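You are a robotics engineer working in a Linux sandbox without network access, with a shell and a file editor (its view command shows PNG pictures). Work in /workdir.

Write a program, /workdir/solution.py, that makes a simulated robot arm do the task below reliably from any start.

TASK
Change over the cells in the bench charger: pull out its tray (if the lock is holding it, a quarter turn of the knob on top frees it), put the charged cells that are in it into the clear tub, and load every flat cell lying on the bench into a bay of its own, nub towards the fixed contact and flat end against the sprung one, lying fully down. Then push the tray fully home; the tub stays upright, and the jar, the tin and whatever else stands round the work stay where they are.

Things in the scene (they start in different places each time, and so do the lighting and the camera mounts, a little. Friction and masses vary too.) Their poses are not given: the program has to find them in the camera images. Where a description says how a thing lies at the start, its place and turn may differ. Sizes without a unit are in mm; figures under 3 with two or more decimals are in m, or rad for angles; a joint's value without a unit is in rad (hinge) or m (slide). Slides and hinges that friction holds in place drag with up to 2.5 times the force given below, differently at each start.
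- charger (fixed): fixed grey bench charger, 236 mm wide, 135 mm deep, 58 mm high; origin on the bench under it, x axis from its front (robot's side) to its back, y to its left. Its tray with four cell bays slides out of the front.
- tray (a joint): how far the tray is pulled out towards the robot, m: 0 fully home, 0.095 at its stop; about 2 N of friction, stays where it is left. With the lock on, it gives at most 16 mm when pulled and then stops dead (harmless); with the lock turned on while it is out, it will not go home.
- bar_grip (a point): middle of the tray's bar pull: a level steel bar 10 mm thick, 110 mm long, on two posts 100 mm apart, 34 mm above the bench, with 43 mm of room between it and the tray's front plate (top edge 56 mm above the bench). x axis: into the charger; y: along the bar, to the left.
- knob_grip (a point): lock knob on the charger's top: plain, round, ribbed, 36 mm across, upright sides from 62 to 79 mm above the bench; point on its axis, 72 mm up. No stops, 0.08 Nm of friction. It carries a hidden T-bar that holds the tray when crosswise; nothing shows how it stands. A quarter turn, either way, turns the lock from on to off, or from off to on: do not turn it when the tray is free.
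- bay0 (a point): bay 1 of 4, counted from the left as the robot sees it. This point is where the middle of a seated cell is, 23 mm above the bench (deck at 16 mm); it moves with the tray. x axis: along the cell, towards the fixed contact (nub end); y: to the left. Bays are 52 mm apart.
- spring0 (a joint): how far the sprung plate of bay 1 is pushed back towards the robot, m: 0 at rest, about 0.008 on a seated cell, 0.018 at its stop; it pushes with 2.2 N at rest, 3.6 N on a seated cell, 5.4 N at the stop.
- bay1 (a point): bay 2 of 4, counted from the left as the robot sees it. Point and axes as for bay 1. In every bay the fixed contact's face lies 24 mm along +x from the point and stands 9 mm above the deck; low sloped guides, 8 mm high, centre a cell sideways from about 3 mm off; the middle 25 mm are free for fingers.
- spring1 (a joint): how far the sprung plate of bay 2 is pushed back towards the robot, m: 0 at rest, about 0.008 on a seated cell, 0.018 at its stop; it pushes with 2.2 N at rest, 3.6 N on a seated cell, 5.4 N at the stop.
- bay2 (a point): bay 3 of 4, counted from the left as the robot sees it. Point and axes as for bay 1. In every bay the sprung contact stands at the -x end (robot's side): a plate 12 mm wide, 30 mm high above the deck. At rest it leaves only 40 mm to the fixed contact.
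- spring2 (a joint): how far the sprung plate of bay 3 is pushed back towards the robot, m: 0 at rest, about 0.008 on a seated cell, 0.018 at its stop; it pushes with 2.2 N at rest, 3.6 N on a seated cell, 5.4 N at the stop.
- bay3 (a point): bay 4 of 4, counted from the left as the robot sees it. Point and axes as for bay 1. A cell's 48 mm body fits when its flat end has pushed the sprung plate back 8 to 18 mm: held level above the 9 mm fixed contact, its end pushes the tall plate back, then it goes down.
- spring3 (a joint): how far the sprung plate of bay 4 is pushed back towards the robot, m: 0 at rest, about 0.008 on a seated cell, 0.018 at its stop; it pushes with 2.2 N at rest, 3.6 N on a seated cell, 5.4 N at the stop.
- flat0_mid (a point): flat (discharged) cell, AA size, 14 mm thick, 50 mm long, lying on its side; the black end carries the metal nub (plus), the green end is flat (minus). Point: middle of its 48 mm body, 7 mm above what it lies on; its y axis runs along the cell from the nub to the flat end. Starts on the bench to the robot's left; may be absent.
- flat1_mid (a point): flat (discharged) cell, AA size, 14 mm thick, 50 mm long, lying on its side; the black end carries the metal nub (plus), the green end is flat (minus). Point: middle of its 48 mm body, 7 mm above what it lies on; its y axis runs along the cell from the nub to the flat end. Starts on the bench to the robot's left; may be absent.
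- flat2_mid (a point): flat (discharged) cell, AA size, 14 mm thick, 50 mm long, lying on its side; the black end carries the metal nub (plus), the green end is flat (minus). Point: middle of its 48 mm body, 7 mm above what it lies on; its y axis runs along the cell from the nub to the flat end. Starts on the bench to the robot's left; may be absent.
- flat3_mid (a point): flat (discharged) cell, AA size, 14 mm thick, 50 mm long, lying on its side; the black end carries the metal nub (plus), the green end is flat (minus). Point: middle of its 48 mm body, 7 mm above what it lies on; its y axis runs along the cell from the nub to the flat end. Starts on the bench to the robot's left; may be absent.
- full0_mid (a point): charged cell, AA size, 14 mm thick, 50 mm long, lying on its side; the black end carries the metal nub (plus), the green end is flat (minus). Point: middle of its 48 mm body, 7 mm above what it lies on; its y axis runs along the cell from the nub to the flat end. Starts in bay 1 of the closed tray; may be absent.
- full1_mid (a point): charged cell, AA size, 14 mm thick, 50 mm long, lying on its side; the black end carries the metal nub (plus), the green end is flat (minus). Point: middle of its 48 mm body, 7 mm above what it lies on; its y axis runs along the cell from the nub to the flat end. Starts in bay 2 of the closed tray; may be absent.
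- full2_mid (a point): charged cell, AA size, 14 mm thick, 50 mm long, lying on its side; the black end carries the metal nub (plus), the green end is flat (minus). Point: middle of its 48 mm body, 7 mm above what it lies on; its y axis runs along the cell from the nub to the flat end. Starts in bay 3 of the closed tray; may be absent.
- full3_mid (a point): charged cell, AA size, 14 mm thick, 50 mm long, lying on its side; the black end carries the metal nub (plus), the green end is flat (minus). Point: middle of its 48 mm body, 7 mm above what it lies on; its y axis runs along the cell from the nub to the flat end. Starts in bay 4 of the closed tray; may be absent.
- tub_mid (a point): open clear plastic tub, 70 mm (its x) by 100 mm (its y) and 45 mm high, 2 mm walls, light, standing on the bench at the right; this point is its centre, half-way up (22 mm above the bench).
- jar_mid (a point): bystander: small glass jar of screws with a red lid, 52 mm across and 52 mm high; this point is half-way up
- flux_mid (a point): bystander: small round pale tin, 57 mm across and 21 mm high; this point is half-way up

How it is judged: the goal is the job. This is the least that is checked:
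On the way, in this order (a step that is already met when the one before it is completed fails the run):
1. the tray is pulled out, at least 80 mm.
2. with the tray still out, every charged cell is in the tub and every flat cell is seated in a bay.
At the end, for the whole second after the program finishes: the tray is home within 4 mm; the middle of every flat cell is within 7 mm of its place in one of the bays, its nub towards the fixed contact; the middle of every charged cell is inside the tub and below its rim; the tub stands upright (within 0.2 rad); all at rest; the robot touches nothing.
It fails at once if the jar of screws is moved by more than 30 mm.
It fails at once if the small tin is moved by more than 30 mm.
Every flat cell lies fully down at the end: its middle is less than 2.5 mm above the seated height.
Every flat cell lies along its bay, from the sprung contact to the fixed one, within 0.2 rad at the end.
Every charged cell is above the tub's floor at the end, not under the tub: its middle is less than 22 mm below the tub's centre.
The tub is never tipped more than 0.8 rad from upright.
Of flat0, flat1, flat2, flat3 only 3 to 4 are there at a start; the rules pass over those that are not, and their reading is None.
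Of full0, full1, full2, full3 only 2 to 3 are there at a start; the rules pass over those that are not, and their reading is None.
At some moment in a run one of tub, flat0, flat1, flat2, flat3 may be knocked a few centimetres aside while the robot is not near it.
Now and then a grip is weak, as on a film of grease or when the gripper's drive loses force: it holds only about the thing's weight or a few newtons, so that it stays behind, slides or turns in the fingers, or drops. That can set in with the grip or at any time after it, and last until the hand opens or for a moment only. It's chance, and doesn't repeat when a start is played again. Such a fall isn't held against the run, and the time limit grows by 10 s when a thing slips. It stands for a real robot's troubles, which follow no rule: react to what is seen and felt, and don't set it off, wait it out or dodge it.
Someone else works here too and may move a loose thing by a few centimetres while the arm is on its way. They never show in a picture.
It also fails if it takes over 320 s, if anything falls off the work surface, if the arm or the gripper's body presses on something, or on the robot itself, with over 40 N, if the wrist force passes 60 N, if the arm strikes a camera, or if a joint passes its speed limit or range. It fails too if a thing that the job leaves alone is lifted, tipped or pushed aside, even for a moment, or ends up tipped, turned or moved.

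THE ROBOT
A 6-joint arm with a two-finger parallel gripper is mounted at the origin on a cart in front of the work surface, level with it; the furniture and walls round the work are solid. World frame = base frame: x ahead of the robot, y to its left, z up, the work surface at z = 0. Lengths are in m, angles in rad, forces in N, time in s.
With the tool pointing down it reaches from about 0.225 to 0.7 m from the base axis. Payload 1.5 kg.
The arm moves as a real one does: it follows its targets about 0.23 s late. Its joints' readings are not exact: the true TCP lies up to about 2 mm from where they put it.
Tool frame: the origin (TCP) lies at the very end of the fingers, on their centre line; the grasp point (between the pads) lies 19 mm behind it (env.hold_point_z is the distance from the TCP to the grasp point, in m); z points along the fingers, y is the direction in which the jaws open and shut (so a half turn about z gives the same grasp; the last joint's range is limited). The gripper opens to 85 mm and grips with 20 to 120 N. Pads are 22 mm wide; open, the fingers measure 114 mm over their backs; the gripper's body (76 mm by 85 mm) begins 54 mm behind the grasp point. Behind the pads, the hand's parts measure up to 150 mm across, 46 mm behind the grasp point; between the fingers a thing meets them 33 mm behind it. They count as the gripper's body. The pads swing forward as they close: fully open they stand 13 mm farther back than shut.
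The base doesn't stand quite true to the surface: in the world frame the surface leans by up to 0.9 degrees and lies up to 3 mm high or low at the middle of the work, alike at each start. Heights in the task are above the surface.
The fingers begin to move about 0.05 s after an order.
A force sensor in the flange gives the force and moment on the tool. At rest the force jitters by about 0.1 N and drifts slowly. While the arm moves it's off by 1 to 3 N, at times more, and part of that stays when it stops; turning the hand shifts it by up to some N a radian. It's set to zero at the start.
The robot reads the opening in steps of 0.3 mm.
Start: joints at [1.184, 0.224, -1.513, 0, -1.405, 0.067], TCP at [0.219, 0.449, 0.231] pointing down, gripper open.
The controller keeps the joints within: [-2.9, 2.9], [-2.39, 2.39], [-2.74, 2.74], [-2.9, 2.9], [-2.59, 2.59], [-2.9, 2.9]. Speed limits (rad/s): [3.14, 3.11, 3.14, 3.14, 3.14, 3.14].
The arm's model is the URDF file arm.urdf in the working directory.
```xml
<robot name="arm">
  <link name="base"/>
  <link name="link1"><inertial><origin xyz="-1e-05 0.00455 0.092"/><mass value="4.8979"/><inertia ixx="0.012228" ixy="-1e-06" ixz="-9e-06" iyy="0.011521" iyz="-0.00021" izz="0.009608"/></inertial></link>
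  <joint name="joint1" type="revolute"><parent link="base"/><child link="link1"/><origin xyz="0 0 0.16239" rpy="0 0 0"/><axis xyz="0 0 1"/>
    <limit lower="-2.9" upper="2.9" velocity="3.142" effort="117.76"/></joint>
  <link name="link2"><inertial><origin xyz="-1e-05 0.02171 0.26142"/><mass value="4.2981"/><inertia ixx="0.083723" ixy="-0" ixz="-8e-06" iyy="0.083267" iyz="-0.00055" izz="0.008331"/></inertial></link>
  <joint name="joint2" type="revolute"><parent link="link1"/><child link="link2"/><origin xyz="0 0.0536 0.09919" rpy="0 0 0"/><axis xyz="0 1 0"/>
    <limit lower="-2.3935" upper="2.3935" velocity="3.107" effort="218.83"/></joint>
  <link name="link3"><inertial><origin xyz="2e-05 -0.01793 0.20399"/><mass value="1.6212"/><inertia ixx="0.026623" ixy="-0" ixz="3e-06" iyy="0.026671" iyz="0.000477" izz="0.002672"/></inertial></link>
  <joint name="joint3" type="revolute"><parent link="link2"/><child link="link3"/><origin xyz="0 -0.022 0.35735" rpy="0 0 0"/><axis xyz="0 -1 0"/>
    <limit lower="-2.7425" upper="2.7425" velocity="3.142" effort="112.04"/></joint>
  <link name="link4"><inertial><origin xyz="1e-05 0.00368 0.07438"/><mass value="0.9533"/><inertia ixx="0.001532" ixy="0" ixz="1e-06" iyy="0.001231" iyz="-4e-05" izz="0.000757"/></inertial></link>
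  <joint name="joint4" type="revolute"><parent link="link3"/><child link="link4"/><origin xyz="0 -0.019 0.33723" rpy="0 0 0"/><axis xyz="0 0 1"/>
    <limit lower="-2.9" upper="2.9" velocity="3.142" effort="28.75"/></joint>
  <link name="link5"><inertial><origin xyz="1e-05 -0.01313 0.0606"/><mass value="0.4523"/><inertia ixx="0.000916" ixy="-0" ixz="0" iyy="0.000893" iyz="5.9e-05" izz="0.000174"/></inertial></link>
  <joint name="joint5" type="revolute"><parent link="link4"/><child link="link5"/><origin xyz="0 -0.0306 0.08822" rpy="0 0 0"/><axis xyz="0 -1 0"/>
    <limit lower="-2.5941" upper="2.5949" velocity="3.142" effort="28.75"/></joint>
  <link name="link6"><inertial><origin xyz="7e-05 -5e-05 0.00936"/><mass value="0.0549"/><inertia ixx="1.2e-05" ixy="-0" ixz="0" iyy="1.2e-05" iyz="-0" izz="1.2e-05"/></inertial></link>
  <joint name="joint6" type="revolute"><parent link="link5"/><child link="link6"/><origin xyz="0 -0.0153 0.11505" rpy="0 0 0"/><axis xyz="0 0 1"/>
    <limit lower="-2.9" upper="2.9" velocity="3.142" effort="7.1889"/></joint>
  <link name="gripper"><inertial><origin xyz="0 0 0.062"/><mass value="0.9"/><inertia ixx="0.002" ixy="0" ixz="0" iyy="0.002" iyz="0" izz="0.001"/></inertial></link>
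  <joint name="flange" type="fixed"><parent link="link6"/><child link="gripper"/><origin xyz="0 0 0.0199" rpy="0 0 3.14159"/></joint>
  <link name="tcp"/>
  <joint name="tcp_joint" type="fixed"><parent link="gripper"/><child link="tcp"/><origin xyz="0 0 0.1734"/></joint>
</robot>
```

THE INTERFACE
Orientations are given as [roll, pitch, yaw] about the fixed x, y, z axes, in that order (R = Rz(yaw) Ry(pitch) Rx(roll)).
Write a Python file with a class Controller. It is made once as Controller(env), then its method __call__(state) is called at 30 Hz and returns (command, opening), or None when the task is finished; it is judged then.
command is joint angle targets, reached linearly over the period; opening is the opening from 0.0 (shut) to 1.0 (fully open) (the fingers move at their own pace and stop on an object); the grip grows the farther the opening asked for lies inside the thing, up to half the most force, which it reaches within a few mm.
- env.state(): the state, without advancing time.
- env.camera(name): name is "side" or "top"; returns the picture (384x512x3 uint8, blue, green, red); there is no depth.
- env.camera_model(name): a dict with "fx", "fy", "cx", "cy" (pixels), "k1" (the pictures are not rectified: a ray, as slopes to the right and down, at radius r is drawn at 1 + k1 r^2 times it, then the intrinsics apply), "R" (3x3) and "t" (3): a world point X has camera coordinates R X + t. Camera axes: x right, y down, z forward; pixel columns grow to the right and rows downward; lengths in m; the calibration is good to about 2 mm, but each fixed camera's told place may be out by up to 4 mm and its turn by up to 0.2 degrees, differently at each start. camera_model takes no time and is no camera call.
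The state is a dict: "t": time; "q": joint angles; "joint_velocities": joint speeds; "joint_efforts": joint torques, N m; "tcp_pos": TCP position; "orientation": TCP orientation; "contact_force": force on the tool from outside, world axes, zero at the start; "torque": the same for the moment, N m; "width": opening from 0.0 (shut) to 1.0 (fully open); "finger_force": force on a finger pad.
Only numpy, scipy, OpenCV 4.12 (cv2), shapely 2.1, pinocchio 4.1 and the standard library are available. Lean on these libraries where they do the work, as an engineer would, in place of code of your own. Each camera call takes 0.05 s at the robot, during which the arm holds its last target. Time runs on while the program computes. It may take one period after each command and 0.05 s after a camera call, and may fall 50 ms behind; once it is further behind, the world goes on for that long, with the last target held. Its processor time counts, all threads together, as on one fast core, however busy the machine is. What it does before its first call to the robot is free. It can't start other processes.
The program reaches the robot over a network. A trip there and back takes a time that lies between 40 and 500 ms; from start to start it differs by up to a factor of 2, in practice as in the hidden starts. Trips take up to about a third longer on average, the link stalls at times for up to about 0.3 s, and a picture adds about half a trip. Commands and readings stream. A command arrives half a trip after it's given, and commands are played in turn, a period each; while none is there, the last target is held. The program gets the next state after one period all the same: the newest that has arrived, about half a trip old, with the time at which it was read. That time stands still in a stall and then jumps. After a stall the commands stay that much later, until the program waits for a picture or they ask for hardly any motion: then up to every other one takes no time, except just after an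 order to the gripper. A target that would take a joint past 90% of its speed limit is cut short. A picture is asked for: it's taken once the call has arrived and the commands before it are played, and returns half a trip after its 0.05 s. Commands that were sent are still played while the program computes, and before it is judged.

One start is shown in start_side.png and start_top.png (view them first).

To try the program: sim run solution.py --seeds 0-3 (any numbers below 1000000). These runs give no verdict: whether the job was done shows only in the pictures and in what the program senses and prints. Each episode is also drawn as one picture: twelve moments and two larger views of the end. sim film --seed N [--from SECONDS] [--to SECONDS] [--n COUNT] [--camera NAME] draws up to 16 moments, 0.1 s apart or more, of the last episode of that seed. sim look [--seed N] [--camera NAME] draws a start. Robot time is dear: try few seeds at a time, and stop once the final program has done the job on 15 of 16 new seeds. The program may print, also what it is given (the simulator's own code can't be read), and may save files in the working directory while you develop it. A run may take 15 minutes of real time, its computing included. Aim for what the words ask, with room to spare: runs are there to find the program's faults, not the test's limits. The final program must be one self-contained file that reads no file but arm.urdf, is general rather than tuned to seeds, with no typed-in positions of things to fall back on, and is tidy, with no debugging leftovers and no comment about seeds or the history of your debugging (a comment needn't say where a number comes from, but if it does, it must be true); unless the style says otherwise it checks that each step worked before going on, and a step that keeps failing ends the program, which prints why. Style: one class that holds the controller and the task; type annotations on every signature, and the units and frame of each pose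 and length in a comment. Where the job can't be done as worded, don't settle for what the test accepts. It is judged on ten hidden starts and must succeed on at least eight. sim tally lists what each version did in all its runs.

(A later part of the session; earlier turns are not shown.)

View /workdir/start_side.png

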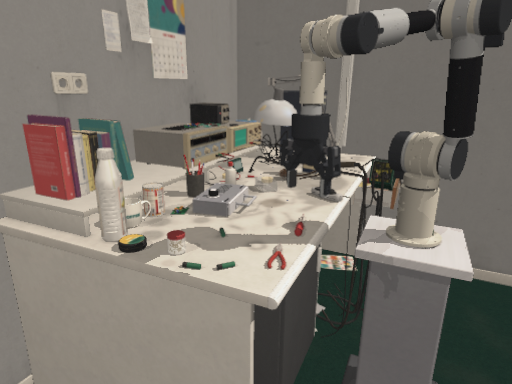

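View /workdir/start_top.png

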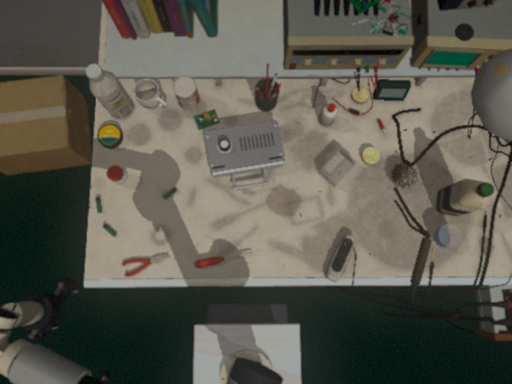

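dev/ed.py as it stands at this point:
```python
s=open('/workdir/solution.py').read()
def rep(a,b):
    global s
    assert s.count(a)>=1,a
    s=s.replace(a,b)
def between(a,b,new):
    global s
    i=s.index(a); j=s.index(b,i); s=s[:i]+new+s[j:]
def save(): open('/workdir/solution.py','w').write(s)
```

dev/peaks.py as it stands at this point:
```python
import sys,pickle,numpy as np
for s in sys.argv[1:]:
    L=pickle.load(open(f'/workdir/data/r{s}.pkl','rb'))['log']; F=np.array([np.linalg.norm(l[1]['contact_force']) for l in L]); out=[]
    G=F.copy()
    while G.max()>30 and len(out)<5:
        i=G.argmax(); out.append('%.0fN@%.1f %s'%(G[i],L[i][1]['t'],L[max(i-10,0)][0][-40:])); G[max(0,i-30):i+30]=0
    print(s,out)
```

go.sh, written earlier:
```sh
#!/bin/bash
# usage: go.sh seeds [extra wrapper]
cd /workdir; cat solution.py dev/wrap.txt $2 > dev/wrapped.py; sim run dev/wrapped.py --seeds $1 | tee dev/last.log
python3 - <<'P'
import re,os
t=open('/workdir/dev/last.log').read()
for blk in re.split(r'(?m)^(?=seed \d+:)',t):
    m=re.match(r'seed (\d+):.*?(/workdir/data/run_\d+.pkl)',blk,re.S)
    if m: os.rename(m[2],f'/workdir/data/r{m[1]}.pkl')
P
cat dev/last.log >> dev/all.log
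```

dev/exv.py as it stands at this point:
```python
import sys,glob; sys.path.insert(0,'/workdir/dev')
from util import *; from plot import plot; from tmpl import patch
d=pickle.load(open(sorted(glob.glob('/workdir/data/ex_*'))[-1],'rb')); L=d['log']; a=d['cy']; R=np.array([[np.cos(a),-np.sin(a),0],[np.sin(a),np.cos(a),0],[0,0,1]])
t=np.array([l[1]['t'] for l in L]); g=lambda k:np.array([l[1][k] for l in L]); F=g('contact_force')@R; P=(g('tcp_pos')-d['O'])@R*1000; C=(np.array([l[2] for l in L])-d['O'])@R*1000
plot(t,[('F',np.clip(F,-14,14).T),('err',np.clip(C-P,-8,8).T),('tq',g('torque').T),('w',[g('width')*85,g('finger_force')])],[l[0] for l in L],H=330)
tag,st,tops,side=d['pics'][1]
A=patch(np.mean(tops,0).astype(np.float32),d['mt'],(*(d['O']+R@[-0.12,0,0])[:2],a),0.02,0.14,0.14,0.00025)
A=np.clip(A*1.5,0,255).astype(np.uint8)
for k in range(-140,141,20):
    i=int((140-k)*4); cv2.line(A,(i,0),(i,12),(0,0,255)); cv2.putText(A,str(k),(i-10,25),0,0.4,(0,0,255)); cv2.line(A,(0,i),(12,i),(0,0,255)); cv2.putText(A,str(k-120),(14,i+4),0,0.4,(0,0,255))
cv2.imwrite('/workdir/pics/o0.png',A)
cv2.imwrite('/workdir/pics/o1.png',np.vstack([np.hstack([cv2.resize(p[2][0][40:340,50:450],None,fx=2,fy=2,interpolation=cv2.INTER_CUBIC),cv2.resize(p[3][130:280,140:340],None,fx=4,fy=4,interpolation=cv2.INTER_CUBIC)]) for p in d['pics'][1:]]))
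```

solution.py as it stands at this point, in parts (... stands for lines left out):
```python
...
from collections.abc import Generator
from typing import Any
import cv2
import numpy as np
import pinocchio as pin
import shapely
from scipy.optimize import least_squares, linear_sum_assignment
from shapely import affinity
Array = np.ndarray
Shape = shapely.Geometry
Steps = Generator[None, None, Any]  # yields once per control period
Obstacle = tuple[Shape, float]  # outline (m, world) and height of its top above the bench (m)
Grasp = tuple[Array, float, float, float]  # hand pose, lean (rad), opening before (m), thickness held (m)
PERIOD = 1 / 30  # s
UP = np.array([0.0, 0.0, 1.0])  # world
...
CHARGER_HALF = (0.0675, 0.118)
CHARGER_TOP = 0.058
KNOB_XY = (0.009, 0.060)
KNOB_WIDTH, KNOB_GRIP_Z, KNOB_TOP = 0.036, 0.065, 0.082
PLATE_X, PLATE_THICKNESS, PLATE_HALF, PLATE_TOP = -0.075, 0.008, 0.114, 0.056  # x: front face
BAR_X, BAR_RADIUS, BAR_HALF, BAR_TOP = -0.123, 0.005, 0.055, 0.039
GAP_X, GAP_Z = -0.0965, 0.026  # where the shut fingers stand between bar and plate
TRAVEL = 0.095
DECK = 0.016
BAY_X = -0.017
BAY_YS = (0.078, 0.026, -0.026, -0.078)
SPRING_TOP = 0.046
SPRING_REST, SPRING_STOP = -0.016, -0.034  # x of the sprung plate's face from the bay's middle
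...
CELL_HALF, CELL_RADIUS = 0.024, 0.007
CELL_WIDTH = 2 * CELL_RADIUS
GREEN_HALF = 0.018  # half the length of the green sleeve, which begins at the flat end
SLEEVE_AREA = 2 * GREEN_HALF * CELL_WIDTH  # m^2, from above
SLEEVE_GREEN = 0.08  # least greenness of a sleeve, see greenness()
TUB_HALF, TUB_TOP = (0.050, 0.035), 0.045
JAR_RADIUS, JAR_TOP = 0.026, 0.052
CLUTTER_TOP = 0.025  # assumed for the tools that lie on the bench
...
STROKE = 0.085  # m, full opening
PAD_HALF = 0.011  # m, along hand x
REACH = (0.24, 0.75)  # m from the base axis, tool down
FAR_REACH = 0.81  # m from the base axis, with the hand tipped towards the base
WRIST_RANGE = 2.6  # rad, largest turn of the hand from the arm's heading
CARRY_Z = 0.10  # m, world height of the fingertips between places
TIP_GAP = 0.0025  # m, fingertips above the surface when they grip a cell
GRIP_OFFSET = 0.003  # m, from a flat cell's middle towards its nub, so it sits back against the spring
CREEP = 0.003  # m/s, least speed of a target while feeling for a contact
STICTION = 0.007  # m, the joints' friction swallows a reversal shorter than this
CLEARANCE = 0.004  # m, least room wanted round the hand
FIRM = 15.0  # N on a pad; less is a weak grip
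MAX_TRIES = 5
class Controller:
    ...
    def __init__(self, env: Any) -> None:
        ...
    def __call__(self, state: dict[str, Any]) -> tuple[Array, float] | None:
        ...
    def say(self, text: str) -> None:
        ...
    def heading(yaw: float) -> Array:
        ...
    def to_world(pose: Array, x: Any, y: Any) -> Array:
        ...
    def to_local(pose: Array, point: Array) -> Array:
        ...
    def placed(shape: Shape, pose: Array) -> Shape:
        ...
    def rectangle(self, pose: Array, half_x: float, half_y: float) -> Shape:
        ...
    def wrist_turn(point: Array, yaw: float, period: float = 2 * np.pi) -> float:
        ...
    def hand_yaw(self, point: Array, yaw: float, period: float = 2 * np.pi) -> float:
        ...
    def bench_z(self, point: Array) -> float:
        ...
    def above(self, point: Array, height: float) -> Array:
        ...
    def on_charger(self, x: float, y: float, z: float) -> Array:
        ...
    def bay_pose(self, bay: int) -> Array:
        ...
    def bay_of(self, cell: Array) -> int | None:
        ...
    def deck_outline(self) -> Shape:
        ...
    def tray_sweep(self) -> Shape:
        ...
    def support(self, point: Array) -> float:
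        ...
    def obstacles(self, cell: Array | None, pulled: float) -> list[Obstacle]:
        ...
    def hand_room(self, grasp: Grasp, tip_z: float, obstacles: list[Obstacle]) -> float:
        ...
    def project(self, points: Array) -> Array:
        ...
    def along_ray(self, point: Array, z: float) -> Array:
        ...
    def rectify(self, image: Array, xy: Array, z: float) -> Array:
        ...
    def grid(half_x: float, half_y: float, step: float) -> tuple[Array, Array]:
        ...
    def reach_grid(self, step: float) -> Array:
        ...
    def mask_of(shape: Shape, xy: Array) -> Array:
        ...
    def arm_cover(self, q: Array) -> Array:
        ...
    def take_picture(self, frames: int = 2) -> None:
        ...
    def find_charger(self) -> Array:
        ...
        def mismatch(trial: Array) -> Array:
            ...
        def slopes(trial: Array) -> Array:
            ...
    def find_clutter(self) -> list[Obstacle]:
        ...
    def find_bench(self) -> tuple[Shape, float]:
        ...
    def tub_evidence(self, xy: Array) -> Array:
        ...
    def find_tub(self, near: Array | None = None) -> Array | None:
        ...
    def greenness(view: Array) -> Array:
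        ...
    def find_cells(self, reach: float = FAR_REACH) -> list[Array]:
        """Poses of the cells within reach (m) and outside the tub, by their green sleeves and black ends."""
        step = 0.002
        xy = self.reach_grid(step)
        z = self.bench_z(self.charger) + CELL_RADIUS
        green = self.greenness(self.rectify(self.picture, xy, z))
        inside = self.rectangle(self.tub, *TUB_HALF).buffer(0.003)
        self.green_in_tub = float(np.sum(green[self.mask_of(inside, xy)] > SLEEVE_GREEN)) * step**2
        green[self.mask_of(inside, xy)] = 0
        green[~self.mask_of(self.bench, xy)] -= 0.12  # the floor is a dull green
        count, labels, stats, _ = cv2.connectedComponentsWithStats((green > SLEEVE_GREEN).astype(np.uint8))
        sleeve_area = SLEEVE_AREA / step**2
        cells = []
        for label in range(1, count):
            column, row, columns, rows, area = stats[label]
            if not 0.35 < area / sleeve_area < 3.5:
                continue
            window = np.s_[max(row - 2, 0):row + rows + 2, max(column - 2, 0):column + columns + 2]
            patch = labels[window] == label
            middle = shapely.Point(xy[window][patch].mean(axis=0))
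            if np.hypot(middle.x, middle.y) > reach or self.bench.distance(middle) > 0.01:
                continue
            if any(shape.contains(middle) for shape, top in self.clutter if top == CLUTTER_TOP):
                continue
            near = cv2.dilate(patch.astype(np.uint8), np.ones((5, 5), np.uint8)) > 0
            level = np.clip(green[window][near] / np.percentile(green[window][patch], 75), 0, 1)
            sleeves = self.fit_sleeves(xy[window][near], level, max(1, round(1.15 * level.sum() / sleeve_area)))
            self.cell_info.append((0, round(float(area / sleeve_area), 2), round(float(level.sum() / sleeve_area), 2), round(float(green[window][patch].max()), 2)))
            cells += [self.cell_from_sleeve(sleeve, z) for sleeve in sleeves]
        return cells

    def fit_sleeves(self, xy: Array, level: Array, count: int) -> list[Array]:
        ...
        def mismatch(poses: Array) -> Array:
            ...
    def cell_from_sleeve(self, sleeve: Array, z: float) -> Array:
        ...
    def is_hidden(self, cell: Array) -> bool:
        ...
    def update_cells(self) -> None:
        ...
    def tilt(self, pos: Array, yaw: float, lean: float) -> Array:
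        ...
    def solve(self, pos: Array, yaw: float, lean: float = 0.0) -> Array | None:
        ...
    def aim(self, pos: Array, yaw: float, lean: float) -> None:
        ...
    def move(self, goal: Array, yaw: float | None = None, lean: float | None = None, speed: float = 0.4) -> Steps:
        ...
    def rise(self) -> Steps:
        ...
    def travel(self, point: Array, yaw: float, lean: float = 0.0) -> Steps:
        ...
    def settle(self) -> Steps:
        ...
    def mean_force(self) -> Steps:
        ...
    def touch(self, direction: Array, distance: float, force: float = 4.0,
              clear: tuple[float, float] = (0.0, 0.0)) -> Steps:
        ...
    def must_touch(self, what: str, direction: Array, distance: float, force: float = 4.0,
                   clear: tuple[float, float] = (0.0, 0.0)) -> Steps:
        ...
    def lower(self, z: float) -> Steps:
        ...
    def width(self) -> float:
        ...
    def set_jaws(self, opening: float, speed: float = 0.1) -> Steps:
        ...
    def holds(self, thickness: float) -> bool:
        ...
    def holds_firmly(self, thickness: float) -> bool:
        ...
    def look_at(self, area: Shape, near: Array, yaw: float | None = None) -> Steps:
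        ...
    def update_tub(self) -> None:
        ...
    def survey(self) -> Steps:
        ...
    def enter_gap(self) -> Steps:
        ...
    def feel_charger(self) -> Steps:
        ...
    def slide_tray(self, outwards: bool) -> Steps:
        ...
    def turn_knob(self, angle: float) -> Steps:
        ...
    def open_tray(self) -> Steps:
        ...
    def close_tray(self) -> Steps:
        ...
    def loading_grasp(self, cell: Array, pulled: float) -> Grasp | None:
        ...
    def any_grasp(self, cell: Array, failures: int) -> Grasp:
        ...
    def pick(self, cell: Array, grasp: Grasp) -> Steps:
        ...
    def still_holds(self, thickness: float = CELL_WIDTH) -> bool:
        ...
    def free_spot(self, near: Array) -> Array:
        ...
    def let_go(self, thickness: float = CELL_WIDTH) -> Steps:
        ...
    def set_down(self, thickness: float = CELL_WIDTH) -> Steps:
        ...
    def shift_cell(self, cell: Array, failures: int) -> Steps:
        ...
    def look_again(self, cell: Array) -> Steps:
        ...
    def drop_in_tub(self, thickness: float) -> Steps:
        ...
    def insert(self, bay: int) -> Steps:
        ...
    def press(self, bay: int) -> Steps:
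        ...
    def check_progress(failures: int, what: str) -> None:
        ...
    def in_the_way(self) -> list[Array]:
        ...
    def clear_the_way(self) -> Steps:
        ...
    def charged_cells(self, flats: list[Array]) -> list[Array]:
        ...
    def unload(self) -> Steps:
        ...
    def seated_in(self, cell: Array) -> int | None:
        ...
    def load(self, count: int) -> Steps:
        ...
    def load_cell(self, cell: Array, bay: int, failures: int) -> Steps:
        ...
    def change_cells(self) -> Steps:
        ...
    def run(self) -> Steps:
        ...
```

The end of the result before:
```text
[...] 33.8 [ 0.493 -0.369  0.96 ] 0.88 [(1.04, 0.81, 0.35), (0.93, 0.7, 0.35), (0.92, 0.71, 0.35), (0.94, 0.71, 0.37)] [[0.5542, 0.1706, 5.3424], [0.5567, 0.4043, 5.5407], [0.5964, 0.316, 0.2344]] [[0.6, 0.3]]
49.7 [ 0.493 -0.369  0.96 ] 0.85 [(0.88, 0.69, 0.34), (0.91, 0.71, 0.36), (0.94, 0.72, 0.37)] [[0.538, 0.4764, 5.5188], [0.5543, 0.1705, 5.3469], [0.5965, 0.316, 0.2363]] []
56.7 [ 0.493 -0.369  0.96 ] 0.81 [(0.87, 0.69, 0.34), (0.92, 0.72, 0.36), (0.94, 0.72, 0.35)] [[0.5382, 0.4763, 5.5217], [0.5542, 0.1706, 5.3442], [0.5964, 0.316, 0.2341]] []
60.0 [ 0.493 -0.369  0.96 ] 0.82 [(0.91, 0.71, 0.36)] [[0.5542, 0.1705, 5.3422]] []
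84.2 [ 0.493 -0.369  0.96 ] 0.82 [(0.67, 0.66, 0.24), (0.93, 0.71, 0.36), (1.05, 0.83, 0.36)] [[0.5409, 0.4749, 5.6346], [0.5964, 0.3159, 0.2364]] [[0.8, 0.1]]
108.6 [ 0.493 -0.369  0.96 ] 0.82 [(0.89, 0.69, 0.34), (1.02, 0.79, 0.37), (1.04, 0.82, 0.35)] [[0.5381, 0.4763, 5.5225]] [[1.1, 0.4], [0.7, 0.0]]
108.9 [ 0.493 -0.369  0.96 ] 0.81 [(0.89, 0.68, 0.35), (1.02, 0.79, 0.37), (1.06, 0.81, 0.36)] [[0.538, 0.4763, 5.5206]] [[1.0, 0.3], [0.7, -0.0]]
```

```bash
cd /workdir; python3 - <<'E'
import sys; sys.path.insert(0,'/workdir/dev')
from ed import *
between("            if np.hypot(middle.x, middle.y) > reach","            near = cv2.dilate",'''            radius = np.hypot(middle.x, middle.y)
            far_clutter = radius > REACH[1] and any(shape.distance(middle) < 0.008 for shape, _ in self.clutter)
            if radius > reach or far_clutter or self.bench.distance(middle) > 0.01:
                continue
''')
save()
E
time dev/go.sh 3,6,11,15; python3 dev/peaks.py 3 6 11 15
```

```text
seed 3: ran (147.02 s, 0.57 s of it while the program computed)
  peaks (forces smoothed over 0.04 s; joint_speed as a share of its limit): {'wrist_N': 22.98, 'joint_speed': 0.59}; upsets: ['flat0 was moved 25 mm at 2.1 s', 'flat2 knocked at 35.6 s']
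  printed:
      14.6 s  charger felt [-2.2  3.4 -1.9] mm from where it was seen
      14.6 s  3 flat cells on the bench
      20.5 s  tray stops 95.3 mm out
      22.9 s  2 of 2 charged cells to go
      28.8 s  the cell slipped out of the fingers
      31.5 s  2 of 2 charged cells to go
      63.2 s  2 charged cells taken out, 2.3 sleeves show in the tub
      63.2 s  0 of 3 flat cells seated
      83.8 s  DBG offset 2.4 down [ 0.1 -0.1  2.7]
      87.7 s  the cell in bay 4 stands +0.5 mm from the seated height
     106.2 s  DBG offset 3.2 down [0.2 0.  2.5]
     109.6 s  the cell in bay 3 stands +0.6 mm from the seated height
     129.2 s  DBG offset 2.7 down [0.1 0.  3. ]
     132.8 s  the cell in bay 2 stands +0.5 mm from the seated height
     135.5 s  3 of 3 flat cells seated
     144.4 s  tray stops -0.0 mm out
     144.4 s  done
    /workdir/data/run_1799219562359.pkl wall 444 cam 37
seed 6: ran (160.92 s, 0.43 s of it while the program computed)
  peaks (forces smoothed over 0.04 s; joint_speed as a share of its limit): {'wrist_N': 24.27, 'joint_speed': 0.57}; upsets: ['tub knocked at 23.9 s']
  printed:
      14.7 s  charger felt [-3.5  2.5 -1.8] mm from where it was seen
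      14.7 s  4 flat cells on the bench
      22.2 s  tray stops 95.2 mm out
      24.8 s  2 of 2 charged cells to go
      52.8 s  2 charged cells taken out, 2.1 sleeves show in the tub
      52.8 s  0 of 4 flat cells seated
      73.8 s  DBG offset 5.8 down [0.1 0.1 3.4]
      77.3 s  the cell in bay 4 stands +0.7 mm from the seated height
      96.8 s  DBG offset 0.7 down [-0.7  0.1  3.2]
     100.5 s  the cell in bay 3 stands +0.6 mm from the seated height
     119.5 s  DBG offset 1.6 down [0.1 0.  3.3]
     123.1 s  the cell in bay 2 stands +0.4 mm from the seated height
     142.5 s  DBG offset 2.4 down [ 0.1 -0.1  3. ]
     146.1 s  the cell in bay 1 stands +0.4 mm from the seated height
     148.8 s  4 of 4 flat cells seated
     158.3 s  tray stops 0.0 mm out
     158.3 s  done
    /workdir/data/run_1799219613698.pkl wall 495 cam 50
seed 11: ran (134.48 s, 0.44 s of it while the program computed)
  peaks (forces smoothed over 0.04 s; joint_speed as a share of its limit): {'wrist_N': 24.32, 'joint_speed': 0.53}; upsets: ['flat1 knocked at 24.8 s']
  printed:
      14.8 s  charger felt [ 4.1  1.7 -1.7] mm from where it was seen
      14.8 s  3 flat cells on the bench
      20.8 s  tray stops 95.2 mm out
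      23.1 s  2 of 2 charged cells to go
      51.6 s  2 charged cells taken out, 1.5 sleeves show in the tub
      51.6 s  0 of 3 flat cells seated
      72.7 s  DBG offset 2.8 down [0.1 0.  3. ]
      76.2 s  the cell in bay 4 stands +0.7 mm from the seated height
      95.6 s  DBG offset 3.6 down [0.  0.2 2.8]
      99.1 s  the cell in bay 3 stands +0.6 mm from the seated height
     116.2 s  DBG offset 4.2 down [0.1 0.1 3.2]
     119.9 s  the cell in bay 2 stands +0.5 mm from the seated height
     122.4 s  3 of 3 flat cells seated
     131.8 s  tray stops -0.0 mm out
     131.8 s  done
    /workdir/data/run_1799219516724.pkl wall 398 cam 37
seed 15: ran (236.52 s, 0.68 s of it while the program computed)
  peaks (forces smoothed over 0.04 s; joint_speed as a share of its limit): {'wrist_N': 28.7, 'joint_speed': 0.58}; upsets: ['flat2 knocked at 41.6 s']
  printed:
      13.9 s  charger felt [-0.8 -1.5 -1.8] mm from where it was seen
      13.9 s  4 flat cells on the bench
      18.5 s  moving a cell to clear bench
      33.5 s  moving a cell to clear bench
      54.8 s  tray stops 13.4 mm out
      74.8 s  tray stops 95.3 mm out
      77.3 s  3 of 3 charged cells to go
     119.1 s  3 charged cells taken out, 3.0 sleeves show in the tub
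     119.1 s  0 of 4 flat cells seated
     140.0 s  DBG offset 1.7 down [ 0.1 -0.1  2.8]
     143.5 s  the cell in bay 4 stands +0.6 mm from the seated height
     161.5 s  DBG offset 1.7 down [0.1 0.  2.7]
     165.0 s  the cell in bay 3 stands +0.5 mm from the seated height
     181.6 s  DBG offset 2.3 down [0.1 0.  3. ]
     185.1 s  the cell in bay 2 stands +0.4 mm from the seated height
     187.3 s  moving a cell to clear bench
     202.0 s  3 of 4 flat cells seated
     217.8 s  DBG offset 2.6 down [0.1 0.1 3. ]
     221.3 s  the cell in bay 1 stands +0.2 mm from the seated height
     223.8 s  4 of 4 flat cells seated
     233.6 s  tray stops -0.0 mm out
     233.6 s  done
    /workdir/data/run_1799219900710.pkl wall 782 cam 103
seed 3 drawn, picture: /workdir/pics/film_25_3.png
seed 6 drawn, picture: /workdir/pics/film_25_6.png
seed 11 drawn, picture: /workdir/pics/film_25_11.png
seed 15 drawn, picture: /workdir/pics/film_25_15.png
4 run
3 []
6 []
11 []
15 ['31N@75.0 open_tray/slide_tray/move']

real	13m44.251s
user	0m0.127s
sys	0m0.086s
```

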